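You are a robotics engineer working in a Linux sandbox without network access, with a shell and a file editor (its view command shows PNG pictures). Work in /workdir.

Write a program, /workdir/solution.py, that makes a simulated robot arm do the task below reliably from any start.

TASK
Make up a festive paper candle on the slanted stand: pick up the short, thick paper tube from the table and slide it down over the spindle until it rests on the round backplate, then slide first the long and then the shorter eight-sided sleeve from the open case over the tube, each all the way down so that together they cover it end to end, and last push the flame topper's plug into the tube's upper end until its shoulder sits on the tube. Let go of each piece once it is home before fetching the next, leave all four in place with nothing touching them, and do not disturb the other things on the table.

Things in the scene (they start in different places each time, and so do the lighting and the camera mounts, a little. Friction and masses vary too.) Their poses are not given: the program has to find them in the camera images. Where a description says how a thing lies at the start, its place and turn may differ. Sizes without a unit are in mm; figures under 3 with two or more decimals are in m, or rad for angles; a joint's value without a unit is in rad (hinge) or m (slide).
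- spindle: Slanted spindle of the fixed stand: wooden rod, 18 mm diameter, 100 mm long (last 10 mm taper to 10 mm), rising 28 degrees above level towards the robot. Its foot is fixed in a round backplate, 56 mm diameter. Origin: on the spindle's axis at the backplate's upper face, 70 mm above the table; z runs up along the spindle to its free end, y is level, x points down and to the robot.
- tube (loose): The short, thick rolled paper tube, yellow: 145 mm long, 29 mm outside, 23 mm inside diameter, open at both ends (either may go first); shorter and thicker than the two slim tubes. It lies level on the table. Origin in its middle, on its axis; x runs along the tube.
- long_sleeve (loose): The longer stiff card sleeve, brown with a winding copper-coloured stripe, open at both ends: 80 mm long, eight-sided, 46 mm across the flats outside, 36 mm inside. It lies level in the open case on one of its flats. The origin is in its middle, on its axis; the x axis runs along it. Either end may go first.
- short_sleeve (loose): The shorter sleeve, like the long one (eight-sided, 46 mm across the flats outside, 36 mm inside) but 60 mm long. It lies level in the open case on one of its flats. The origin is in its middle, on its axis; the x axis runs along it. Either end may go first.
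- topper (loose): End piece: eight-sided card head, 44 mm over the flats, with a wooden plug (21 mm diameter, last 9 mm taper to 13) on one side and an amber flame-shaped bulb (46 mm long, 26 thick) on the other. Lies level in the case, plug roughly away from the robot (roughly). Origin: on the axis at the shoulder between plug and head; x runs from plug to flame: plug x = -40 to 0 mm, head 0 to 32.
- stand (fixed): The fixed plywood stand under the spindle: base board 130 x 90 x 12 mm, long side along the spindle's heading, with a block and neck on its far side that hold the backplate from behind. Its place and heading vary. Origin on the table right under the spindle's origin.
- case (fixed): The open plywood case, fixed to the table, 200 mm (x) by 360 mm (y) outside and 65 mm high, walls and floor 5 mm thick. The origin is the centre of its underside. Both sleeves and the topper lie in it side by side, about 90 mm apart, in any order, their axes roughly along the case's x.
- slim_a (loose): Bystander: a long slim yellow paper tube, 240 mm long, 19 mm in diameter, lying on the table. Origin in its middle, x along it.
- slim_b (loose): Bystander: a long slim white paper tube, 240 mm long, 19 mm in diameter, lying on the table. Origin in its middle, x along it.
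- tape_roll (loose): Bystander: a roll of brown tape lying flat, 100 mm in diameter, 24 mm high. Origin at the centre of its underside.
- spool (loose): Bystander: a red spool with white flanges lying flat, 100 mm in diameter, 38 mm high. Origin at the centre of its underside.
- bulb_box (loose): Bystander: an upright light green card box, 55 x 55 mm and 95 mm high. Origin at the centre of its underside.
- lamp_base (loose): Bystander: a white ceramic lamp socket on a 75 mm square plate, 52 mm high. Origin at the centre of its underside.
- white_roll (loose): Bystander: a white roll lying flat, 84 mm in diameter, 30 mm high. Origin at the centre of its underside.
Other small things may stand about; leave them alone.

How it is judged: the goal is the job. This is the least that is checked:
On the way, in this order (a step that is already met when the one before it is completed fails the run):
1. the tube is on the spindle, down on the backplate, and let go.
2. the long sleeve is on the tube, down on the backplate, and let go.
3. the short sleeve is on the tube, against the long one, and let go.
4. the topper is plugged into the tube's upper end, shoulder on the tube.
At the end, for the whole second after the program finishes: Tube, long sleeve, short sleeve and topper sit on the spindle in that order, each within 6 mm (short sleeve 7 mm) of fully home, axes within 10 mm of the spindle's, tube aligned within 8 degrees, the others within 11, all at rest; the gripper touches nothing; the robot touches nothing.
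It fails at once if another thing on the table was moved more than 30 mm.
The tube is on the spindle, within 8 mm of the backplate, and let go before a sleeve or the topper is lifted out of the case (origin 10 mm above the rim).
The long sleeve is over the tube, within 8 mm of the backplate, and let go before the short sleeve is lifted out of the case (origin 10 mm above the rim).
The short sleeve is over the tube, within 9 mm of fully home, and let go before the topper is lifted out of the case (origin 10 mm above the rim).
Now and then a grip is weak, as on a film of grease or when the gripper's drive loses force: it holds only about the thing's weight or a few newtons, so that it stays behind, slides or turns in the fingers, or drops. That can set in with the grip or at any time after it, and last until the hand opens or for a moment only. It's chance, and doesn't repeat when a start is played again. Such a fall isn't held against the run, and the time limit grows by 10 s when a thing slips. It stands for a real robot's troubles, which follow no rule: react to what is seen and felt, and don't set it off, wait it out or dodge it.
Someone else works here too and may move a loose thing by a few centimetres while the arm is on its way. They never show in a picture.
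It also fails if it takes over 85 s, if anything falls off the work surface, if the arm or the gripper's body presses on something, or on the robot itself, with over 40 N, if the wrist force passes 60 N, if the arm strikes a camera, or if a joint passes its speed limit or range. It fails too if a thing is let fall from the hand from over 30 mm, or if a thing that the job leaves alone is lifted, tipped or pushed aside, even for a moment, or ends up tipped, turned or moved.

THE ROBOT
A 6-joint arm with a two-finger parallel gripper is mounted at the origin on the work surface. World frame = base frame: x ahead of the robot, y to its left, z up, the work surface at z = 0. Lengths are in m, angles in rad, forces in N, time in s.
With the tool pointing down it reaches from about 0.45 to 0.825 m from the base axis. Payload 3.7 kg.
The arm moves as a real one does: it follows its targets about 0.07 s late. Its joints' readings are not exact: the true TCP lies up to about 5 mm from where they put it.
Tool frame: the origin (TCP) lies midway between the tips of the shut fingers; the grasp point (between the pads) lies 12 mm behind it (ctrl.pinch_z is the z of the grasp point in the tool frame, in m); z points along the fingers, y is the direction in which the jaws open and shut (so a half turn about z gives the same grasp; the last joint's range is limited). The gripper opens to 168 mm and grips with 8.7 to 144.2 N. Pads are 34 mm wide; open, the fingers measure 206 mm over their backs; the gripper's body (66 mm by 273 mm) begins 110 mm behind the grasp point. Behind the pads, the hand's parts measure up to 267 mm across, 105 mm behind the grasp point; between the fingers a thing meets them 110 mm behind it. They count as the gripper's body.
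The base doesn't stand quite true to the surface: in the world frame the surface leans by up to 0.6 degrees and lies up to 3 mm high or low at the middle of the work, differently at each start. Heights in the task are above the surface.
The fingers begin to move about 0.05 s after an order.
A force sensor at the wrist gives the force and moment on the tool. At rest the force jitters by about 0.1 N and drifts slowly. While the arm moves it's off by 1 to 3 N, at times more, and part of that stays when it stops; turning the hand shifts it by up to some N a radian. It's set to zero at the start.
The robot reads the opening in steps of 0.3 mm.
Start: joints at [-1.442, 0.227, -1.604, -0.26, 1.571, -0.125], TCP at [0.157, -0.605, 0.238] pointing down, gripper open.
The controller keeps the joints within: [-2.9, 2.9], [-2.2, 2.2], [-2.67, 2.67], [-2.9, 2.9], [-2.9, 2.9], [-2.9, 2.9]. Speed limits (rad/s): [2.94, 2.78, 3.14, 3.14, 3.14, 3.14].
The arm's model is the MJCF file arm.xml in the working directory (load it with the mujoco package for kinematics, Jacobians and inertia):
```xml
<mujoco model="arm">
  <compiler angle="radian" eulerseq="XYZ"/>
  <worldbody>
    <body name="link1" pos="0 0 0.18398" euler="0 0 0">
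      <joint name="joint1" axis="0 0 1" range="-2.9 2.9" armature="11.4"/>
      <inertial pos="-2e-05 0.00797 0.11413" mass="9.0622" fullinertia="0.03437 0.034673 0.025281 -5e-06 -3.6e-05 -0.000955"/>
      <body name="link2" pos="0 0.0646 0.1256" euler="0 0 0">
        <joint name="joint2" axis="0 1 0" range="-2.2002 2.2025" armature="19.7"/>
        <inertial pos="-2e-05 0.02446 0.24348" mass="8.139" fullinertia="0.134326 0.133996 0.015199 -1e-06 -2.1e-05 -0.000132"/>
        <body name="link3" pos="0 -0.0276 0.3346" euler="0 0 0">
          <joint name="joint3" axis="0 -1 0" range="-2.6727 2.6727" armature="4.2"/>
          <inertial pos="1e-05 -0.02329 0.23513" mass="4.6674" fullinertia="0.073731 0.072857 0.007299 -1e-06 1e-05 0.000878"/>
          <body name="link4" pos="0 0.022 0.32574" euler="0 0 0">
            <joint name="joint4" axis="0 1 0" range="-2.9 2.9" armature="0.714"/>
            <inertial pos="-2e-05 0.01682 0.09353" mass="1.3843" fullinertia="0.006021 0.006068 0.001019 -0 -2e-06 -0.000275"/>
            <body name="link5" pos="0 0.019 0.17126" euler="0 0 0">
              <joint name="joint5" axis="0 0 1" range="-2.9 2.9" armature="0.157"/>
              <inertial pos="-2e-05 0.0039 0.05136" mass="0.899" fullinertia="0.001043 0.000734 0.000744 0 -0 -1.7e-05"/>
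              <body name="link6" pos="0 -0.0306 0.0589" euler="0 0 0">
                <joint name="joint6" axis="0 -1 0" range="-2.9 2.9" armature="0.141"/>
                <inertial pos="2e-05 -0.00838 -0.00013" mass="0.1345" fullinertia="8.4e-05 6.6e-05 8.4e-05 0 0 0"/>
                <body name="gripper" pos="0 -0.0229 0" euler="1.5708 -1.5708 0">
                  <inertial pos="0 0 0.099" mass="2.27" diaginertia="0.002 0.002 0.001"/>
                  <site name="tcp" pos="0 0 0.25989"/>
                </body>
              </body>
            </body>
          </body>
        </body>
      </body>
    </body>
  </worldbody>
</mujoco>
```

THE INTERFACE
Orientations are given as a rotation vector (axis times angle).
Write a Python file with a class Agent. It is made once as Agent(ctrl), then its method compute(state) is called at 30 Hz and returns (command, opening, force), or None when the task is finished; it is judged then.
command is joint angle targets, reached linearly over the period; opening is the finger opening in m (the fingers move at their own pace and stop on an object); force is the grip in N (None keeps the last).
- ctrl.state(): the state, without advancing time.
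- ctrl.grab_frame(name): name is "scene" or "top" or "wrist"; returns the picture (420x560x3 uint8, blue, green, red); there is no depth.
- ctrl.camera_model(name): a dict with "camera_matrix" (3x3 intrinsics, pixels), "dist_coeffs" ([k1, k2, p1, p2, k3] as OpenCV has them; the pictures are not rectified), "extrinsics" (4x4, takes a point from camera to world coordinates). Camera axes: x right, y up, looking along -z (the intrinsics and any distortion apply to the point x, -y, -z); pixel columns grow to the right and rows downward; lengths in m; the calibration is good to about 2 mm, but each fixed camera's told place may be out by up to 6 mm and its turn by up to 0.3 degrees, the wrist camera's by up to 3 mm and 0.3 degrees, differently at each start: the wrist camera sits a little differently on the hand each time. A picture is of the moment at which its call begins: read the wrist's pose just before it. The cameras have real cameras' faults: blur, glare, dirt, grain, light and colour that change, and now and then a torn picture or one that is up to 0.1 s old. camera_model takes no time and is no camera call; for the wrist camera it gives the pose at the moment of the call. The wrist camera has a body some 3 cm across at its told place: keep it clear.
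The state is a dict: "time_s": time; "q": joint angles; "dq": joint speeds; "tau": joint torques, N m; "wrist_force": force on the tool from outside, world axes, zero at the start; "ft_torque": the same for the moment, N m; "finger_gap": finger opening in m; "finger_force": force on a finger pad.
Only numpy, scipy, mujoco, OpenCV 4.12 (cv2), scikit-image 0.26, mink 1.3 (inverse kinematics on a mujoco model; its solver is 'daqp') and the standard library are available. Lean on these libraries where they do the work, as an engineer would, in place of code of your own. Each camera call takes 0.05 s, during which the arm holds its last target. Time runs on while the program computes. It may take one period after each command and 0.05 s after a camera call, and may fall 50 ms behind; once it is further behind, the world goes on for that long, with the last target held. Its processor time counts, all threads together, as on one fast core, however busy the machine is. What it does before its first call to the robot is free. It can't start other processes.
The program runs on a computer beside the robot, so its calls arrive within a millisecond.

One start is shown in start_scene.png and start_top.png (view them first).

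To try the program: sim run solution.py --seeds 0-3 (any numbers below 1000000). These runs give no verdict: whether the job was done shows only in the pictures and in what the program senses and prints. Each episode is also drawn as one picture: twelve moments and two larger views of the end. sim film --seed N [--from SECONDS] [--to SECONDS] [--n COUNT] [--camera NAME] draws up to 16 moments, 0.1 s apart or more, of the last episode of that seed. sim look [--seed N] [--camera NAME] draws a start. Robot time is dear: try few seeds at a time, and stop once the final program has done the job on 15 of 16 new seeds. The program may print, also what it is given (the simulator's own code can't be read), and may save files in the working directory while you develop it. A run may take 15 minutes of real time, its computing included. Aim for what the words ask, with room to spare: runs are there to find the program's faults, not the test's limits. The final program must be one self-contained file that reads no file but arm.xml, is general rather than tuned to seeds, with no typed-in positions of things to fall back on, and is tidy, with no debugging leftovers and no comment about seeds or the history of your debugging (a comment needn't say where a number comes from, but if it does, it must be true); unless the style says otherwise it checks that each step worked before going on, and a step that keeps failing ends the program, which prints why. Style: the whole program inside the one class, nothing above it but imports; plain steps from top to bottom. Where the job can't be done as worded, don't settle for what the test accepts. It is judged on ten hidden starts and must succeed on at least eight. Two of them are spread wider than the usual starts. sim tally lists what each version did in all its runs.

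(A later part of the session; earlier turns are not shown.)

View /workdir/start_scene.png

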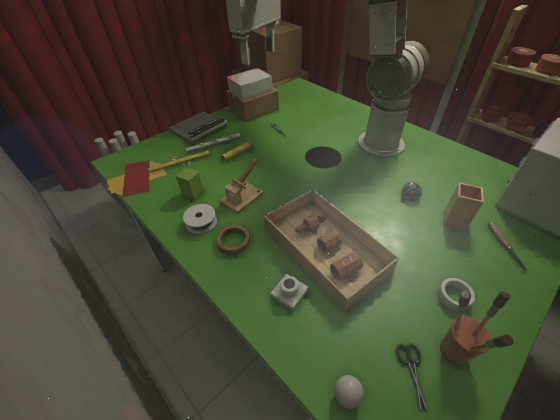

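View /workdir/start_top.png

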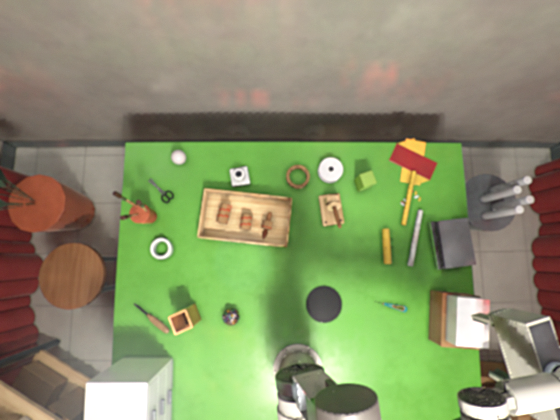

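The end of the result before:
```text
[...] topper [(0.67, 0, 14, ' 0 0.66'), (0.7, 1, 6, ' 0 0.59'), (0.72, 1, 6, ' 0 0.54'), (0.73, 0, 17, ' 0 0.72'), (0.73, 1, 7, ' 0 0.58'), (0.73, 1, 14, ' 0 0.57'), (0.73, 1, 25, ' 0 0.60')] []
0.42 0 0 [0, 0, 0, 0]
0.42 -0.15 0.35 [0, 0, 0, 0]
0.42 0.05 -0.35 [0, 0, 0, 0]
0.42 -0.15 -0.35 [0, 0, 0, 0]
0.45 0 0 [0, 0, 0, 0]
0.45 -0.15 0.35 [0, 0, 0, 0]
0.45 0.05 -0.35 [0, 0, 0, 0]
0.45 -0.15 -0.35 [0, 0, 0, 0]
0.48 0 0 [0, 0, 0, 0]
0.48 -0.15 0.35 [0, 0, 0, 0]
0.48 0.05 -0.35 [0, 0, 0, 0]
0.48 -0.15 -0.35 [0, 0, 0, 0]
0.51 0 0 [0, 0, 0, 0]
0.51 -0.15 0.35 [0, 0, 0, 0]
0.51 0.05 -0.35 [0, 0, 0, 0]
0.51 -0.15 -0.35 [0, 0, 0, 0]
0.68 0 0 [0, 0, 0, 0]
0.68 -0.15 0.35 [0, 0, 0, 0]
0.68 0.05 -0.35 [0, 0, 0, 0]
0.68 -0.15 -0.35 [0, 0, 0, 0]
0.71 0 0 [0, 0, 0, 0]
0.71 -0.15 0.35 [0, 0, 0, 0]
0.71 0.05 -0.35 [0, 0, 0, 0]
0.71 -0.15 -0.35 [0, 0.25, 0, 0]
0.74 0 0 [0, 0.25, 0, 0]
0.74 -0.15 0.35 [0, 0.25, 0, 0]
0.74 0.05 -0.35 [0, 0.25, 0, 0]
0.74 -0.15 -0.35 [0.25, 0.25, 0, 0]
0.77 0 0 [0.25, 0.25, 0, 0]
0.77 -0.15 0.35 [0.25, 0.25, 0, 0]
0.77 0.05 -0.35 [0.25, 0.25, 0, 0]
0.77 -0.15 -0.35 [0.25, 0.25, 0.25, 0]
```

```bash
cd /workdir && wc solution.py && sim run solution.py --seeds 100-103
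```

```bash
cd /workdir && sed -n 1,420p solution.py
```

```bash
cd /workdir && sed -n '421,$p' solution.py
```

```text
  788  4900 42852 solution.py
seed 100: ran (58.03 s, 4.05 s of it while the program computed)
  peaks (forces smoothed over 0.04 s; joint_speed as a share of its limit): {'wrist_N': 31.88, 'joint_speed': 0.54}
  printed:
    18.7 s: the tube is home.
    32.0 s: the long sleeve is home.
    44.3 s: the short sleeve is home.
    56.6 s: the topper is home.
seed 101: ran (58.61 s, 3.99 s of it while the program computed)
  peaks (forces smoothed over 0.04 s; joint_speed as a share of its limit): {'wrist_N': 26.48, 'joint_speed': 0.62}
  printed:
    19.3 s: the tube is home.
    32.5 s: the long sleeve is home.
    44.8 s: the short sleeve is home.
    57.2 s: the topper is home.
seed 102: ran (58.08 s, 4.0 s of it while the program computed)
  peaks (forces smoothed over 0.04 s; joint_speed as a share of its limit): {'wrist_N': 24.41, 'joint_speed': 0.53}; upsets: ['tube was moved 26 mm at 1.7 s']
  printed:
    18.1 s: the tube is home.
    31.4 s: the long sleeve is home.
    44.1 s: the short sleeve is home.
    56.6 s: the topper is home.
seed 103: ran (58.24 s, 3.52 s of it while the program computed)
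  peaks (forces smoothed over 0.04 s; joint_speed as a share of its limit): {'wrist_N': 13.92, 'joint_speed': 0.61}; upsets: ['tube was moved 18 mm at 1.8 s']
  printed:
    19.6 s: the tube is home.
    32.6 s: the long sleeve is home.
    44.6 s: the short sleeve is home.
    56.8 s: the topper is home.
seed 100 drawn, picture: /workdir/pics/film_70_100.png
seed 101 drawn, picture: /workdir/pics/film_70_101.png
seed 102 drawn, picture: /workdir/pics/film_70_102.png
seed 103 drawn, picture: /workdir/pics/film_70_103.png
4 run
```

```text
from collections import deque
from types import SimpleNamespace

import cv2
import mink
import mujoco
import numpy as np
from scipy.optimize import least_squares
from scipy.spatial.transform import Rotation, Slerp
from skimage.feature import peak_local_max


class Agent:
    """Builds the paper candle.

    The steps are generators that yield one command per control period. Poses are 4x4 matrices.
    The pieces and the spindle have frames like the tool's: x along the axis in the direction of
    sliding on, y level, z downward. A piece's origin is where it is gripped.
    """

    PERIOD = 1 / 30
    SLANT = np.radians(28)
    TRAVEL_HEIGHT = 0.19
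    GRIP, LIGHT_GRIP = 20.0, 9.0
    TRIES = 4

    class Mishap(Exception):
        """Something went wrong with a piece, and another try may put it right."""

    def __init__(self, ctrl):
        cv2.setNumThreads(1)
        self.ctrl = ctrl
        self.arm = mink.Configuration(mujoco.MjModel.from_xml_path("arm.xml"))
        self.tcp_task = mink.FrameTask("tcp", "site", position_cost=1.0, orientation_cost=0.3)
        self.limits = [mink.ConfigurationLimit(self.arm.model, min_distance_from_limits=0.03)]

        # Each shape is a list of convex solids, each solid an array of its corners.
        self.shapes = {
            "tube": [self.lathe([(-0.0725, 0.0285), (0.0725, 0.0285)])],
            "long sleeve": [self.lathe([(-0.04, 0.046), (0.04, 0.046)], 8)],
            "short sleeve": [self.lathe([(-0.03, 0.046), (0.03, 0.046)], 8)],
            "topper": [self.lathe([(-0.016, 0.044), (0.016, 0.044)], 8),
                       self.lathe([(-0.016, 0.012), (-0.034, 0.0255), (-0.049, 0.016), (-0.0605, 0.006)]),
                       self.lathe([(0.016, 0.021), (0.047, 0.021), (0.056, 0.013)])],
            "spindle": [self.lathe([(0, 0.018), (-0.09, 0.018), (-0.1, 0.01)])],
            "stand": [self.box(0.13, 0.09, 0.012)],
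            "case": [self.box(0.2, 0.36, 0.065)],
        }
        for name in ("long sleeve", "short sleeve"):
            self.shapes[f"{name} on end"] = [self.shapes[name][0][:, ::-1]]
        # front: x of the leading end. mouth: x on the spindle where that end first meets the candle.
        # home: x of the origin on the spindle. sag: how far the piece rests below the spindle's axis.
        self.pieces = [
            SimpleNamespace(name="tube", width=0.029, front=0.0725, mouth=-0.1, home=-0.0725, sag=0.0025),
            SimpleNamespace(name="long sleeve", width=0.046, front=0.04, mouth=-0.145, home=-0.04, sag=0.006),
            SimpleNamespace(name="short sleeve", width=0.046, front=0.03, mouth=-0.145, home=-0.11, sag=0.006),
            SimpleNamespace(name="topper", width=0.044, front=0.056, mouth=-0.145, home=-0.161, sag=0.005),
        ]
        for piece in self.pieces:
            piece.first_place = piece.place = piece.posture = None  # where it lay at first, where and how it lies now
            piece.held = piece.span = piece.gripped_view = None  # its pose in the hand, the jaws' gap, its picture
            piece.crowded = False  # whether the fingers met something on their last way down to it
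        self.camera_fix = np.eye(4)
        self.case = self.spindle = self.carried = None
        self.table_height = 0.0

        self.state = ctrl.state()
        self.joints = np.array(self.state["q"])
        self.recent = deque([self.joints] * 5, maxlen=5)
        self.target = self.tool()
        self.opening, self.force = self.state["finger_gap"], self.GRIP
        self.steps = self.build_candle()

    def compute(self, state):
        self.state = state
        try:
            return next(self.steps, None)
        except RuntimeError as reason:
            print(f"Stopped: {reason}.")
            return None

    # ---- The job ----

    def build_candle(self):
        views = [self.picture("top"), self.picture("scene")]
        self.case = self.survey("case", views)[0]
        tube = self.survey("tube", views)[0]
        yield from self.measure_spindle(self.survey("stand", views))
        for piece in self.pieces:
            piece.place = tube if piece.name == "tube" else self.case
            for _ in range(self.TRIES):
                try:
                    overview = yield from self.find(piece)
                    yield from self.take_hold(piece, overview)
                    yield from self.lift(piece)
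                    yield from self.slide_on(piece)
                    yield from self.seat(piece)
                    break
                except self.Mishap as mishap:
                    self.report(piece, mishap)
                    yield from self.put_back(piece)
            else:
                raise RuntimeError(f"{self.TRIES} tries at the {piece.name} failed")
            self.report(piece, "is home")

    def measure_spindle(self, guesses):
        """Find the stand, calibrate the camera on the fingers, then view the spindle from both sides."""
        self.opening = 0.1
        shape = self.shapes["spindle"]
        for guess in guesses[:1] + guesses:
            yield from self.move(self.lookout(guess, self.TRAVEL_HEIGHT))
            views = [(yield from self.look())]
            stand = self.detect(["stand"], views[0], guess, 0.06)
            if stand is None:
                continue
            spindle = stand.pose @ self.pose([0, 0, -0.064], [0, -self.SLANT, 0])
            spindle, support = self.match(shape, spindle, views, [3, 3, 1, 0, 0, 2])
            if support < 0.2:
                continue
            for roll in (-0.5, 0.5):
                sides = [spindle @ self.pose(turn=[roll, 0, 0]) @ self.pose([-0.105, 0, -0.06], [0, tilt, 0])
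                         for tilt in (0, 0.2, 0.4)]
                yield from self.move(next((side for side in sides if self.in_easy_reach(side)), sides[-1]))
                views.append((yield from self.look()))
            self.calibrate_camera(views)
            self.spindle, support = self.match(shape, spindle, views[1:], [8, 8, 8, 0, 0.5, 3], reach=10)
            if support > 0.4:
                self.table_height = self.spindle[2, 3] - 0.07
                return
        raise RuntimeError("the spindle was not found")

    def find(self, piece):
        """Look for the piece from above and note how it lies. Returns the picture it was found in."""
        yield from self.rise()
        self.opening = piece.width + 0.02
        may_stand = "sleeve" in piece.name and piece.first_place is not None
        postures = [piece.name, f"{piece.name} on end"] if may_stand else [piece.name]
        for place, aside, height in self.lookouts(piece):
            yield from self.move(self.lookout(self.pose(aside) @ place, height))
            view = self.without_candle((yield from self.look()), piece)
            if self.in_case(place[:3, 3]):
                self.measure_case(view)
            found = self.detect(postures, view, place, 0.85 * height)
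            if found:
                piece.posture, piece.place = found.name, found.pose
                if piece.first_place is None:
                    piece.first_place = piece.place
                return view
        raise RuntimeError(f"the {piece.name} was not found")

    def lookouts(self, piece):
        """Where to look, from how far aside and from what height: ever wider around the expected place."""
        near = [(piece.place, aside, self.TRAVEL_HEIGHT) for aside in ([0, 0, 0], [0.03, 0.13, 0], [0.03, -0.13, 0])]
        sweep = [(self.pose(turn=[0, 0, swing]) @ self.pose([0.55, 0, 0]), [0, 0, 0], 0.36) for swing in (0, 0.6, -0.6)]
        return near + sweep

    def take_hold(self, piece, overview):
        """Look again from just above the piece, since someone may have moved it; then go down and grip it."""
        grasp, span = self.choose_grasp(piece)
        self.opening = span + 0.012
        strayed = self.strayed(piece)
        if strayed or not self.in_case(piece.place[:3, 3]):
            yield from self.move(self.backed(piece.place @ grasp, self.TRAVEL_HEIGHT))
        top = piece.place[2, 3] + np.vstack(self.shapes[piece.posture])[:, 2].max()
        yield from self.move(self.backed(piece.place @ grasp, top + 0.028))

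        view = self.without_candle((yield from self.look()), piece)
        here, nearby = (self.search(piece.posture, [view], piece.place[:2, 3], radius, 0.002)[0]
                        for radius in (0.004, 0.05))
        if here.score < max(nearby.score - 0.15, 0.35):
            raise self.Mishap("is no longer where it was")
        views = [view] if piece.name == "tube" else [overview, view]
        piece.place, _ = self.match_lying(piece.posture, piece.place, views)

        goal = piece.place @ grasp
        piece.crowded = yield from self.push(goal, 0.03, guard=12) if strayed else self.move(goal, guard=12, haste=0.7)
        if piece.crowded:
            yield self.command(self.tool())
            raise self.Mishap("has something in the way of the fingers")
        yield from self.grip(piece, piece.place, grasp, span)

    def lift(self, piece):
        """Lift the piece, drawing it out first if it lies under the candle, and check the grip."""
        tip = self.upright(self.spindle @ self.pose([piece.mouth, 0, 0]))
        x, y, _ = self.placed(np.vstack(self.shapes[piece.posture]), np.linalg.inv(tip) @ piece.place).T
        under_candle = y.min() < 0.026 and y.max() > -0.026 and -0.018 < x.max() < 0.1
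        if under_candle and self.target[:3, 0] @ tip[:3, 0] > 0.75:
            out = -self.spindle[:3, 0] * (x.max() + 0.018) / np.cos(self.SLANT)
            yield from self.move(self.pose(out) @ self.target, guard=12, haste=0.7)
        yield from self.move(self.backed(self.target, self.TRAVEL_HEIGHT), haste=0.9)
        if self.strayed(piece):
            # The candle may have hidden the piece in the picture taken at the grip.
            piece.gripped_view = yield from self.look()
        if not self.can_put_on(piece, piece.held):
            raise self.Mishap("needs a better grip")
        yield from self.check_hold(piece)

    @staticmethod
    def strayed(piece):
        return piece.posture != piece.name or np.linalg.norm((piece.place - piece.first_place)[:2, 3]) > 0.01

    def slide_on(self, piece):
        """Line the piece up with the candle and feed its leading end on; if it catches, try higher and lower."""
        entry = piece.mouth - piece.front
        yield from self.move(self.hand_for(piece, entry - 0.015, -0.05), haste=0.8)
        yield from self.check_hold(piece)
        for drop in (0, -0.0035, 0.0035):
            yield from self.move(self.hand_for(piece, entry - 0.008, drop))
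            yield from self.wait(0.1)
            caught = yield from self.push(self.hand_for(piece, entry + 0.014, drop), 0.022, guard=8)
            slipped = yield from self.slipped(piece, 12)
            if not caught and not slipped:
                return
            yield from self.move(self.hand_for(piece, entry - (0.035 if slipped else 0.008), drop))
            if slipped:
                raise self.Mishap("slipped in the fingers")
        raise self.Mishap("did not go on")

    def seat(self, piece):
        """Push the piece home, let go and look; if it stopped short, grip it again and push once more."""
        for allowance in (0.0035, 0.0045, 0.005):
            self.carried = None  # Once on the candle, it cannot fall.
            yield from self.move(self.slid_to(piece, piece.home - 0.005), guard=15, haste=0.8)
            yield from self.wait(0.1)
            stopped = yield from self.push(self.slid_to(piece, piece.home + 0.007), 0.012, guard=7)
            felt = (np.linalg.inv(self.spindle) @ self.tool() @ piece.held)[0, 3]
            yield from self.let_go(piece.width + 0.03)
            seen = yield from self.inspect(piece)
            if seen is None:
                if stopped and abs(piece.home - felt) < allowance:
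                    return
                piece.place = self.spindle @ self.pose([piece.mouth, 0, 0])
                raise self.Mishap("is not on the spindle")
            if piece.home - seen < allowance:
                return
            self.report(piece, f"is {1000 * (piece.home - seen):.0f} mm short of home")
            if allowance < 0.005:
                resting, grasp = self.spindle @ self.pose([seen, 0, piece.sag]), self.pose([0, 0, 0.014])
                yield from self.move(resting @ grasp, guard=12)
                yield from self.grip(piece, resting, grasp, piece.width)
        raise RuntimeError(f"the {piece.name} will not go all the way home")

    def inspect(self, piece):
        """Back away and look straight down on the piece's upper end. Returns its x on the spindle, or None."""
        shape = self.shapes[piece.name][:2]
        upper_end = piece.home + shape[0][:, 0].min()
        yield from self.move(self.spindle @ self.pose([upper_end - 0.095, 0, -0.045]))
        tube = self.pieces[0]
        for _ in range(2):
            view = yield from self.look()
            if piece is not tube:
                view.hidden |= self.silhouette(self.shapes["tube"], self.spindle @ self.pose([tube.home, 0, 0]), view)
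            best, best_support = None, 0.6
            for x in piece.home - np.arange(0, 0.11, 0.007):
                guess = self.spindle @ self.pose([x, 0, piece.sag])
                pose, support = self.match(shape, guess, [view], [5, 2, 2, 10, 1, 1])
                if support > best_support:
                    best, best_support = (np.linalg.inv(self.spindle) @ pose)[0, 3], support + 0.1
                if best_support > 0.9:
                    break
            if best is not None:
                return best
        return None

    def put_back(self, piece):
        """If the piece is still in the hand, lay it down where it was first found."""
        if not self.carried:
            return
        laid = piece.first_place @ self.pose([0, 0, -0.002])
        if piece.posture != piece.name:
            # A sleeve that stood on end is set down leaning so far that it tips onto its side.
            rise = (piece.front + piece.width / 2) * np.sqrt(0.5) - piece.width / 2
            laid = laid @ self.pose([0, 0, -rise], [0, 0, -np.pi / 2]) @ self.pose([0.015, 0, 0], [0, 0.85, 0])
        goal = laid @ np.linalg.inv(piece.held)
        try:
            yield from self.rise(0.06 * (piece.posture != piece.name))
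            yield from self.move(self.raised(goal, self.target[2, 3]))
            yield from self.move(self.raised(goal, goal[2, 3] + 0.03), guard=15)
            # Held lightly, a piece that hangs askew turns level as it meets the floor.
            self.force = self.LIGHT_GRIP
            yield from self.push(goal, 0.05, guard=20)
            yield from self.let_go(piece.span + 0.012)
            piece.place = piece.first_place
        except self.Mishap as mishap:
            self.report(piece, mishap)

    def report(self, piece, news):
        print(f"{self.state['time_s']:.1f} s: the {piece.name} {news}.")

    # ---- Holding ----

    def grasps(self, piece):
        """Ways to grip the piece, the best first: the tool's pose in the piece's frame, and the jaws' span."""
        def grasp(place, turn, tilt, depth):
            return self.pose(place, [0, 0, turn]) @ self.pose(turn=[0, tilt, 0]) @ self.pose([0, 0, depth])

        def facing_ahead(turns):
            ahead = self.spindle[:3, 0] @ piece.place[:3, :2]
            return sorted(turns, key=lambda turn: -ahead @ [np.cos(turn), np.sin(turn)])

        if piece.posture != piece.name:
            return [(grasp([0, 0, 0.012 - piece.front], turn, tilt, 0.014), piece.width)
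                    for turn in facing_ahead(np.arange(8) * np.pi / 4)[:5] for tilt in (-0.25, 0, -0.6)]
        depth = piece.width / 2 - 0.007
        shifts = {"tube": [0, -0.03, 0.03], "topper": [0]}.get(piece.name, [0, 0.018 - piece.front])
        by_the_sides = [(grasp([x, 0, 0], 0, tilt, depth - 0.015 * abs(tilt)), piece.width)
                        for tilt in (0, 0.25, -0.25, 0.5, -0.5) for x in shifts]
        by_the_ends = [(grasp([0, 0, z], turn, tilt, 0.01), 2 * piece.front)
                       for tilt, z in ((0, 0.004), (-0.4, 0), (-0.7, -0.008))
                       for turn in facing_ahead([np.pi / 2, -np.pi / 2]) if "sleeve" in piece.name]
        return by_the_ends + by_the_sides if piece.crowded else by_the_sides + by_the_ends

    def choose_grasp(self, piece):
        """The best grasp within reach that keeps the hand and its camera clear of the case and the candle."""
        corners = self.box(0.195, 0.355, 0)[[0, 2, 6, 4, 0]] - [0, 0, 0.0325]
        rim = np.vstack([np.linspace(a, b, 60) for a, b in zip(corners, corners[1:])])
        candle = [np.linspace(*np.split(solid, 2), 12).reshape(-1, 3) for solid in self.candle(piece)]
        tops = np.vstack([self.placed(rim, self.case), *candle])
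        obstacles = np.vstack([tops * [1, 1, share] for share in np.linspace(0.2, 1, 5)])
        makeshift = None
        for grasp, span in self.grasps(piece):
            hand = piece.place @ grasp
            x, y, z = self.placed(obstacles, np.linalg.inv(hand)).T
            fingers = (abs(x) < 0.019) & (abs(abs(y) - span / 2 - 0.013) < 0.015) & (z < 0.003)
            slides = (abs(x) < 0.036) & (abs(y) < span / 2 + 0.06) & (z < -0.115)
            body = (abs(x) < 0.038) & (abs(y) < 0.142) & (z < -0.119)
            camera = (abs(x - 0.075) < 0.045) & (abs(y - 0.015) < 0.025) & (z < -0.19)
            clear = not np.any(fingers | slides | body | camera)
            if clear and self.in_easy_reach(hand) and self.in_easy_reach(self.backed(hand, self.TRAVEL_HEIGHT)):
                if self.can_put_on(piece, np.linalg.inv(grasp)):
                    return grasp, span
                makeshift = makeshift or (grasp, span)
        if makeshift is None:
            raise RuntimeError(f"the {piece.name} lies where the hand cannot get at it")
        return makeshift

    def can_put_on(self, piece, held):
        """Whether the piece, held this way, points forward in the hand and can be taken all the way home."""
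        ends_of_way = ([piece.home + 0.007, 0, 0], [piece.mouth - piece.front - 0.015, 0, -0.05])
        return held[0, 0] > 0.85 and piece.posture == piece.name and all(
            self.in_easy_reach(self.spindle @ self.pose(place) @ np.linalg.inv(held)) for place in ends_of_way)

    def candle(self, piece):
        """The solids of the stand and of the pieces that go on before this one, in the world frame."""
        foot = self.upright(self.spindle)
        solids = [self.placed(self.shapes["stand"][0] + [0, 0, 0.064], foot),
                  self.placed(self.lathe([(0, 0.056), (0.045, 0.056)]), self.spindle),
                  self.placed(self.lathe([(0, 0.018), (-0.098, 0.014)]), self.spindle)]
        for before in self.pieces[:[p.name for p in self.pieces].index(piece.name)]:
            solids.append(self.placed(self.shapes[before.name][0] + [before.home, 0, before.sag], self.spindle))
        return solids

    def grip(self, piece, pose, grasp, span):
        """Shut the jaws on the piece at `pose`, and keep a picture of how it sits in them."""
        self.force = self.GRIP
        for _ in range(2):
            yield from self.wait(0.1)
            self.opening = 0.0
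            yield from self.wait(0.25 + 7 * max(self.state["finger_gap"] - span, 0))
            if abs(self.state["finger_gap"] - span) < 0.003 and self.state["finger_force"] > self.GRIP / 2:
                break
            yield from self.let_go(span + 0.012)
        else:
            raise self.Mishap("was not gripped properly")
        # The jaws centre the piece and square it up; along them it stays where it was.
        piece.held = np.linalg.inv(grasp)
        piece.held[:3, 3] = (np.linalg.inv(self.tool()) @ pose)[:3, 3] * [1, 0, 1]
        piece.span, piece.gripped_view, self.carried = span, self.picture("wrist"), piece

    def let_go(self, opening):
        self.carried = None
        yield self.command(self.tool())
        self.opening = opening
        yield from self.wait(0.35)

    def check_hold(self, piece):
        if (yield from self.slipped(piece, 9 if piece.name == "tube" else 4)):
            raise self.Mishap("slipped in the fingers")

    def slipped(self, piece, slack):
        """Whether the piece's stripes (or the tube's leading end) have moved over `slack` pixels since the grip."""
        if piece.name == "tube":
            mark, tint = self.box(0.024, 0.016, 0) + [piece.front - 0.006, 0, -0.012], self.yellowness
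        else:
            length = np.ptp(self.shapes[piece.name][0][:, 0])
            mark, tint = self.box(min(length, 0.055), 0.028, 0) - [0.001, 0, 0.021], self.redness
        u, v, width, height = cv2.boundingRect(np.float32(
            self.project(mark, piece.gripped_view.tool @ piece.held, piece.gripped_view)))
        margin = 15

        def pattern(view):
            patch = tint(view.image[max(v - margin, 0):v + height + margin, u:u + width])
            return cv2.GaussianBlur(patch, (0, 0), 1) - cv2.GaussianBlur(patch, (0, 0), 8)

        before = pattern(piece.gripped_view)[margin:-margin]
        for _ in range(3):
            yield self.command(self.target)
            likeness = cv2.matchTemplate(pattern(self.picture("wrist", 1)), before, cv2.TM_CCOEFF_NORMED)
            if abs(likeness.argmax() - margin) <= slack and likeness.max() > 0.3:
                return False
        return True

    def hand_for(self, piece, x, drop=0.0):
        """The tool pose that puts the held piece at x on the spindle, centred on what it slides along."""
        sag = 0 if piece.name == "tube" else self.pieces[0].sag
        return self.spindle @ self.pose([x, 0, sag + drop]) @ np.linalg.inv(piece.held)

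    def slid_to(self, piece, x):
        """The tool pose that slides the held piece on from where it is to x, easing it down towards its rest."""
        now = (np.linalg.inv(self.spindle) @ self.target @ piece.held)[0, 3]
        return self.pose(self.spindle[:3, :3] @ [x - now, 0, 0.0008]) @ self.target

    # ---- Moving ----

    def tool(self):
        """The tool's pose by the joint readings."""
        self.arm.update(np.array(self.state["q"]))
        return self.arm.get_transform_frame_to_world("tcp", "site").as_matrix()

    def solve(self, pose):
```

```text
        """Joint angles for a tool pose, or None if it is out of reach."""
        self.arm.update(self.joints)
        self.tcp_task.set_target(mink.SE3.from_matrix(pose))
        for _ in range(50):
            step = mink.solve_ik(self.arm, [self.tcp_task], 1.0, "daqp", damping=1e-6, limits=self.limits)
            self.arm.integrate_inplace(step, 0.3 / max(0.3, abs(step).max()))
            if abs(step).max() < 1e-3:
                break
        return self.arm.q if np.linalg.norm(self.tcp_task.compute_error(self.arm)) < 0.002 else None

    def in_easy_reach(self, pose):
        """Whether the arm gets there with the elbow still bent and the wrist clear of the base."""
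        joints = self.solve(pose)
        wrist = self.arm.data.body("link4").xpos
        return joints is not None and joints[2] < -0.45 and (wrist[2] > 0.4 or np.linalg.norm(wrist[:2]) > 0.175)

    def joints_for(self, pose):
        joints = self.solve(pose)
        if joints is None:
            raise RuntimeError(f"the point {pose[:3, 3].round(2).tolist()} is out of reach")
        return joints

    def command(self, pose):
        """The command for a tool pose. Leading the two heavy joints by their acceleration stops them ringing."""
        if self.carried and self.state["finger_gap"] < self.carried.span - 0.008:
            self.carried.place, self.carried = self.tool(), None
            raise self.Mishap("fell out of the fingers")
        self.target, self.joints = pose, self.joints_for(pose)
        self.recent.append(self.joints)
        lead = (self.recent[0] - 2 * self.recent[2] + self.recent[4]) * [0.4, 0.4, 0, 0, 0, 0]
        return self.joints + lead, self.opening, self.force

    def wait(self, seconds):
        for _ in range(round(seconds / self.PERIOD)):
            yield self.command(self.target)

    def follow(self, goal, shares, guard):
        """Go straight to the goal, by the given share of the way in each period.

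        A guarded move gives way to side forces, and stops and returns True at `guard` newtons from ahead.
        """
        start, rest_force = self.target[:3, 3].copy(), np.array(self.state["wrist_force"])
        way = goal[:3, 3] - start
        ahead = way / max(np.linalg.norm(way), 1e-9)
        turns = Slerp([0, 1], Rotation.from_matrix([self.target[:3, :3], goal[:3, :3]]))(np.clip(shares, 0, 1))
        for share, turn in zip(shares, turns.as_rotvec()):
            yield self.command(self.pose(start + share * way, turn))
            if guard:
                force = self.state["wrist_force"] - rest_force
                if -force @ ahead > guard:
                    return True
                sideways = force - (force @ ahead) * ahead
                start += 2e-5 * (sideways - np.clip(sideways, -4, 4))
        return False

    def move(self, goal, guard=None, haste=1.0):
        """A smooth move from rest to rest."""
        distance = np.linalg.norm((goal - self.target)[:3, 3])
        swing = abs(self.joints_for(goal) - self.joints).max()
        seconds = max(0.2 + 1.7 * np.sqrt(distance), 1.1 * np.sqrt(swing), swing) / haste
        t = np.linspace(0, 1, round(seconds / self.PERIOD) + 1)[1:]
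        return (yield from self.follow(goal, t ** 3 * (10 - 15 * t + 6 * t ** 2), guard))

    def push(self, goal, speed, guard):
        """A slow, even move that ends on contact."""
        periods = int(np.linalg.norm((goal - self.target)[:3, 3]) / speed / self.PERIOD) + 1
        return (yield from self.follow(goal, np.arange(1, periods + 1) / periods, guard))

    def rise(self, extra=0.0):
        """Go straight up until the hand is clear of everything."""
        if self.target[2, 3] < self.TRAVEL_HEIGHT + extra - 0.005:
            yield from self.move(self.raised(self.target, self.TRAVEL_HEIGHT + extra))

    # ---- Seeing ----

    def look(self):
        """A wrist picture, once the hand has stood still for as long as a picture may be old."""
        places = []
        while len(places) < 4 or len(places) < 20 and np.ptp(places[-4:], axis=0).max() > 0.0004:
            yield self.command(self.target)
            places.append(self.tool()[:3, 3])
        return self.picture("wrist")

    def picture(self, name, frames=3):
        """The median of some frames, with the camera's model and a mask of what the hand hides."""
        self.state = self.ctrl.state()
        model = self.ctrl.camera_model(name)
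        image = np.median([self.ctrl.grab_frame(name) for _ in range(frames)], axis=0)
        image = cv2.GaussianBlur(np.float32(image), (0, 0), 0.8)
        view = SimpleNamespace(image=image, model=model, camera=np.array(model["extrinsics"]), tool=self.tool(),
                               gap=self.state["finger_gap"], hidden=np.zeros(image.shape[:2], np.uint8))
        if name == "wrist":
            view.camera = view.tool @ self.camera_fix @ np.linalg.inv(view.tool) @ view.camera
            hand = self.fingers(view.gap) + [self.box(0.068, 0.2, 0.02) + [0, 0.015, -0.131]]
            hand += [self.box(0.04, 0.07, 0.02) + [0, side * (view.gap / 2 + 0.045), -0.105] for side in (-1, 1)]
            view.hidden = cv2.dilate(self.silhouette(hand, view.tool, view), np.ones((7, 7), np.uint8))
        return view

    def calibrate_camera(self, views):
        """Correct the wrist camera's place on the hand by where the fingers show in its pictures."""
        told = np.linalg.inv(views[0].tool) @ views[0].camera
        knuckles = np.zeros_like(views[0].hidden)
        knuckles[int(self.project(np.array([[0.017, 0, -0.08]]), views[0].tool, views[0])[0, 1]):] = 1
        own = [SimpleNamespace(image=v.image, model=v.model, camera=told, hidden=knuckles) for v in views]
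        seen, support = self.match(self.fingers(views[-1].gap), np.eye(4), own, [3, 3, 3, 0, 0, 0.3], reach=9)
        if support < 0.4:
            raise RuntimeError("the fingers do not show in the wrist camera")
        self.camera_fix = np.linalg.inv(seen) @ self.camera_fix
        for view in views:
            view.camera = view.tool @ np.linalg.inv(seen) @ told

    def measure_case(self, view):
        """Refine the case's pose. Its long rim gives the height of what lies in it better than the pieces do."""
        case, _ = self.match(self.shapes["case"], self.case, [view], [10, 10, 0, 0, 0, 4], reach=20)
        case, support = self.match(self.shapes["case"], case, [view], [4, 4, 4, 0.2, 0.2, 1], reach=8)
        if support > 0.6:
            self.case = self.upright(case)

    def survey(self, name, views):
        """The likeliest poses of a thing anywhere within the arm's reach."""
        guesses = self.search(name, views, [0.55, 0], [0.3, 0.6], 0.008 if name == "case" else 0.005)
        poses = [guess.pose for guess in guesses if np.linalg.norm(guess.pose[:2, 3]) < 0.87]
        if not poses:
            raise RuntimeError(f"the {name} was not found")
        return poses

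    def without_candle(self, view, piece):
        """The view with the stand and the candle masked, so that neither is taken for the piece."""
        view.hidden |= cv2.dilate(self.silhouette(self.candle(piece), np.eye(4), view), np.ones((7, 7), np.uint8))
        return view

    def detect(self, names, view, near, radius):
        """The best sighting of one of the named shapes within `radius` of the pose `near`, or None."""
        rivals = {"long sleeve": ["short sleeve", "topper"], "short sleeve": ["topper"]}.get(names[0], [])
        sightings = []
        for name in names:
            for rough in self.search(name, [view], near[:2, 3], radius, 0.004):
                boxed = self.in_case(rough.pose[:3, 3])
                own, *others = (self.search(shape, [view], rough.pose[:2, 3], 0.03, 0.002)[0]
                                for shape in [name] + (rivals if boxed else []))
                lead = own.score - max([other.score for other in others], default=own.score - 0.2)
                if lead < -0.1 or own.score < (1.25 if name == "tube" else 0.6 if boxed else 0.9):
                    continue
                own.pose, support = self.match_lying(name, own.pose, [view])
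                if support > 0.35:
                    sightings.append((own.score + lead + support, own))
                    if own.score > 1.25 and lead > 0.15 and support > 0.6:
                        return own
        return max(sightings, key=lambda sighting: sighting[0], default=(0, None))[1]

    def search(self, name, views, centre, radius, cell):
        """The likeliest poses of a lying thing, best first, by matching its shape to maps of the table."""
        shape = self.shapes[name]
        centre = self.resting_place(shape, centre)
        half = int((1.15 * np.linalg.norm(np.vstack(shape), axis=1).max() + 0.012) / cell)
        rows, columns = (np.arange(-n, n + 1) * cell for n in np.int32(np.ones(2) * radius / cell) + half)
        grid = centre + np.stack(np.meshgrid(rows, columns, [0], indexing="ij"), -1)[:, :, 0]
        maps = np.mean([self.table_map(name, view, grid) for view in views], axis=0, dtype=np.float32)

        yaws = np.radians(np.arange(-180, 180, 6) if name == "topper" else np.arange(-90, 90, 6))
        scores = np.array([cv2.matchTemplate(maps, self.template(shape, self.level(centre, yaw), views[0], cell, half),
                                             cv2.TM_CCORR) for yaw in yaws])
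        guesses = []
        for i, j in peak_local_max(scores.max(0), round(0.035 / cell), -1, exclude_border=False, num_peaks=3):
            place = self.resting_place(shape, grid[i + half, j + half, :2])
            best = scores[:, i, j].argmax()
            guesses.append(SimpleNamespace(name=name, pose=self.level(place, yaws[best]), score=scores[best, i, j]))
        return guesses

    @staticmethod
    def template(shape, pose, view, cell, half):
        """Weights for a table map that respond to the shape: its area against its rim, and its outline."""
        eye = view.camera[:3, 3] - pose[:3, 3]
        area = np.zeros((6 * half + 3,) * 2, np.uint8)
        for solid in shape:
            rays = solid @ pose[:3, :3].T - eye
            cast = (eye - rays * eye[2] / rays[:, 2:])[:, 1::-1]
            cv2.fillConvexPoly(area, cv2.convexHull(np.int32(3 * (cast / cell + half) + 1.5)), 1)
        area = cv2.resize(np.float32(area), (2 * half + 1,) * 2, interpolation=cv2.INTER_AREA)
        rim = cv2.dilate(area, cv2.getStructuringElement(cv2.MORPH_ELLIPSE, (2 * round(0.012 / cell) + 1,) * 2)) - area
        du, dv = cv2.Scharr(area, -1, 1, 0), cv2.Scharr(area, -1, 0, 1)
        outline = (du + 1j * dv) ** 2
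        # The ends tell things of different lengths apart, so they get a share of their own.
        along = np.tensordot(pose[:2, 0], np.mgrid[-half:half + 1, -half:half + 1] * cell, 1)
        ends = abs(along) > np.vstack(shape)[:, 0].max() - cell
        rim, outline = (0.7 * part / abs(part).sum() + 0.3 * ends * part / abs(part[ends]).sum()
                        for part in (rim, outline))
        return np.float32(np.dstack([area / area.sum() - rim, outline.real, outline.imag]))

    def resting_place(self, shape, spot):
        """Where the origin of a shape is when it lies at the spot, on the table or on the floor of the case."""
        floor = self.case[2, 3] - 0.0275 if self.in_case(np.r_[spot, 0]) else self.table_height
        return np.r_[spot, floor + np.vstack(shape)[:, 2].max()]

    def in_case(self, points, margin=0.0):
        if self.case is None:
            return np.zeros(points.shape[:-1], bool)
        local = (points - self.case[:3, 3]) @ self.case[:3, :2]
        return np.all(abs(local) - margin < [0.1, 0.18], axis=-1)

    def table_map(self, name, view, grid):
        """For each grid point: how well it has the thing's colour, and the direction of any edge (doubled).

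        On the table the colour is any warm colour; in the case it is anything redder than the plywood.
        """
        pixels = self.project(grid.reshape(-1, 3), np.eye(4), view).reshape(*grid.shape[:2], 2)
        shown = self.sample(1 - view.hidden, pixels) > 0
        image = np.maximum(self.sample(view.image, pixels), 0) + 8
        blue, green, red = cv2.split(image)
        not_green = np.clip(((red - green) / (np.ptp(image, axis=2) + 6) + 0.35) / 0.4, 0, 1)
        not_grey = np.clip(((red - blue) / red - 0.08) / 0.15, 0, 1)
        colour = not_green * not_grey
        case, floor = self.in_case(grid, 0.015), self.in_case(grid, -0.02) & shown
        colour[case] = 0
        if floor.any() and name not in ("tube", "stand"):
            redness = self.redness(image - 8)
            colour[case] = np.tanh(np.maximum(redness - np.percentile(redness[floor], 40), 0) / 0.1)[case]
        tones = cv2.GaussianBlur(np.log(cv2.merge([red / green, (green / blue) ** 0.5, green ** 0.25])), (0, 0), 0.6)
        edge = ((cv2.Scharr(tones, -1, 1, 0) + 1j * cv2.Scharr(tones, -1, 0, 1)) ** 2).sum(2) / 32 ** 2
        edge *= cv2.erode(np.uint8(shown), None) / (abs(edge) + 0.012 ** 2)
        return np.dstack([np.where(shown, colour, 0.3), edge.real, edge.imag])

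    def match_lying(self, name, guess, views):
        """Fit a thing that lies level. Only the tube and the stand are long enough to show their own height."""
        height_doubt = 2.5 if name in ("tube", "stand") else 0
        return self.match(self.shapes[name], guess, views, [4, 4, height_doubt, 0, 0, 4], reach=4.5)

    def match(self, shape, guess, views, doubt, reach=7):
        """Fit a shape's outline to the edges in the views, up to `reach` pixels from the guess.

        `doubt` is how far the guess may be out along its axes (mm) and about them (degrees).
        Returns the pose and its support: the share of the visible outline that lies on an edge,
        counted for the upright and the level stretches apart, whichever is lower.
        """
        basis = np.diag(np.r_[np.array(doubt[:3]) / 1000, np.radians(doubt[3:])])[np.nonzero(doubt)]

        def moved(x):
            return guess @ self.pose(*np.split(x @ basis, 2))

        def misses(x):
            pose = moved(x)
            return np.concatenate([((self.project(f.points, pose, view) - f.pixels) * f.normals).sum(1)
                                   for view, f in zip(views, found)])

        x = np.zeros(len(basis))
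        for window in (reach, 0.7 * reach, 3.5, 3):
            found = [self.edges(shape, moved(x), view, window) for view in views]
            weights, soft = np.concatenate([f.clarity for f in found]), window / 3
            x = least_squares(lambda x: np.r_[0.6 * weights * soft * np.arctan(misses(x) / soft), x], x,
                              method="lm", xtol=0.01, ftol=0.01).x
        found = [self.edges(shape, moved(x), view, 6) for view in views]
        hits = np.concatenate([f.clarity for f in found]) * (abs(misses(x)) < 1.5)
        facing = np.vstack([f.normals[f.shown] for f in found]) ** 2
        return moved(x), min(hits[np.concatenate([f.shown for f in found])] @ facing / (facing.sum(0) + 0.5))

    def edges(self, shape, pose, view, window):
        """Points along the outline with their normals, the nearest edge across each, and how clear it is."""
        points, normals = [], []
        for solid in shape:
            pixels = self.project(solid, pose, view)
            ring = cv2.convexHull(np.float32(pixels), returnPoints=False).ravel()
            ring = np.r_[ring, ring[0]]
            sides = np.diff(pixels[ring], axis=0)
            lengths = np.linalg.norm(sides, axis=1)
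            marks = np.r_[0, np.cumsum(lengths)]
            along = np.arange(1, marks[-1], 3)
            side = np.searchsorted(marks, along) - 1
            points.append(np.column_stack([np.interp(along, marks, column) for column in solid[ring].T]))
            normals.append(sides[side, ::-1] * [1, -1] / lengths[side, None])
        points, normals = np.vstack(points), np.vstack(normals)
        pixels = self.project(points, pose, view)
        free = 1 - (view.hidden | self.silhouette(shape, pose, view))
        shown = self.sample(free, (pixels + 2.5 * normals)[None])[0] > 0

        offsets = np.arange(-round(4 * window), round(4 * window) + 1) / 4
        across = pixels[:, None] + offsets[:, None] * normals[:, None]
        tangents = normals[:, None, ::-1] * [1, -1]
        inner, outer = (np.mean([self.sample(view.image, across + step * normals[:, None] + t * tangents)
                                 for t in (-1.2, 0, 1.2)], axis=0) + 10 for step in (-0.8, 0.8))
        # A change of hue counts for more than one of brightness, which may be a shadow.
        tone = (inner + outer).mean(1, keepdims=True)
        brightness = np.linalg.norm(tone, axis=2)
        hue_change = np.linalg.norm(np.cross(outer - inner, tone), axis=2) / brightness
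        strength = np.hypot(hue_change, 0.2 * np.linalg.norm(outer - inner, axis=2)) / brightness
        peaks = np.zeros_like(strength)
        peaks[:, 1:-1] = strength[:, 1:-1] * (strength[:, 1:-1] >= np.maximum(strength[:, :-2], strength[:, 2:]))
        peaks *= np.exp(-0.5 * (offsets / window) ** 2)
        return SimpleNamespace(points=points, normals=normals, pixels=pixels + offsets[peaks.argmax(1), None] * normals,
                               shown=shown, clarity=shown * np.clip(peaks.max(1) / 0.006, 0, 1))

    def silhouette(self, shape, pose, view):
        mask = np.zeros_like(view.hidden)
        for solid in shape:
            cv2.fillConvexPoly(mask, cv2.convexHull(np.int32(16 * self.project(solid, pose, view))), 1, shift=4)
        return mask

    @staticmethod
    def project(points, pose, view):
        """Pixels of points given in the frame `pose`."""
        to_camera = np.linalg.inv(view.camera) @ pose
        rays = (points @ to_camera[:3, :3].T + to_camera[:3, 3]) * [1, -1, -1]
        rays = np.clip(rays / np.maximum(rays[:, 2:], 1e-3), [-1.5, -1.5, 1], 1.5)
        return cv2.projectPoints(rays, np.zeros(3), np.zeros(3), np.array(view.model["camera_matrix"]),
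                                 np.array(view.model["dist_coeffs"]))[0][:, 0]

    @staticmethod
    def redness(image):
        blue, green, red = cv2.split(np.log(image + 8))
        return red - green - 0.6 * (green - blue)

    @staticmethod
    def yellowness(image):
        blue, green, red = cv2.split(image)
        return np.minimum(red, green) - blue

    @staticmethod
    def sample(image, pixels):
        return cv2.remap(image, np.float32(pixels), None, cv2.INTER_CUBIC)

    # ---- Geometry ----

    @staticmethod
    def pose(place=(0, 0, 0), turn=(0, 0, 0)):
        pose = np.eye(4)
        pose[:3, :3], pose[:3, 3] = cv2.Rodrigues(np.array(turn, float))[0], place
        return pose

    def level(self, place, yaw):
        """A pose with z straight down."""
        return self.pose(place, [0, 0, yaw]) @ np.diag([1, -1, -1, 1])

    def upright(self, pose):
        return self.level(pose[:3, 3], np.arctan2(pose[1, 0], pose[0, 0]))

    def backed(self, pose, height):
        """The tool pose drawn back along the fingers to the given height."""
        return pose @ self.pose([0, 0, (height - pose[2, 3]) / pose[2, 2]])

    def raised(self, pose, height):
        return self.pose([0, 0, height - pose[2, 3]]) @ pose

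    def lookout(self, place, height):
        """A tool pose within reach from which the wrist camera sees the place."""
        spot = place[:2, 3] - [0.04, 0]
        spot *= np.clip(np.linalg.norm(spot), 0.36, 0.72) / np.linalg.norm(spot)
        return self.level([*spot, height], 0.0)

    @staticmethod
    def placed(points, pose):
        return points @ pose[:3, :3].T + pose[:3, 3]

    @staticmethod
    def lathe(profile, sides=32):
        """A solid around the x axis from (x, width across the flats) pairs."""
        angles = (np.arange(sides) + 0.5) * 2 * np.pi / sides
        ring = np.c_[np.cos(angles), np.sin(angles)] / (2 * np.cos(np.pi / sides))
        return np.vstack([np.c_[np.full(sides, x), width * ring] for x, width in profile])

    @staticmethod
    def box(*size):
        return (np.array(list(np.ndindex(2, 2, 2))) - 0.5) * size

    @staticmethod
    def fingers(gap):
        """Both fingers in the tool frame."""
        section = [(0, -0.002), (0.0185, -0.002), (0.0205, -0.097), (0, -0.062), (0.009, -0.097)]
        return [np.array([[x, side * (gap / 2 + y), z] for x in (-0.016, 0.017) for y, z in section])
                for side in (-1, 1)]
```

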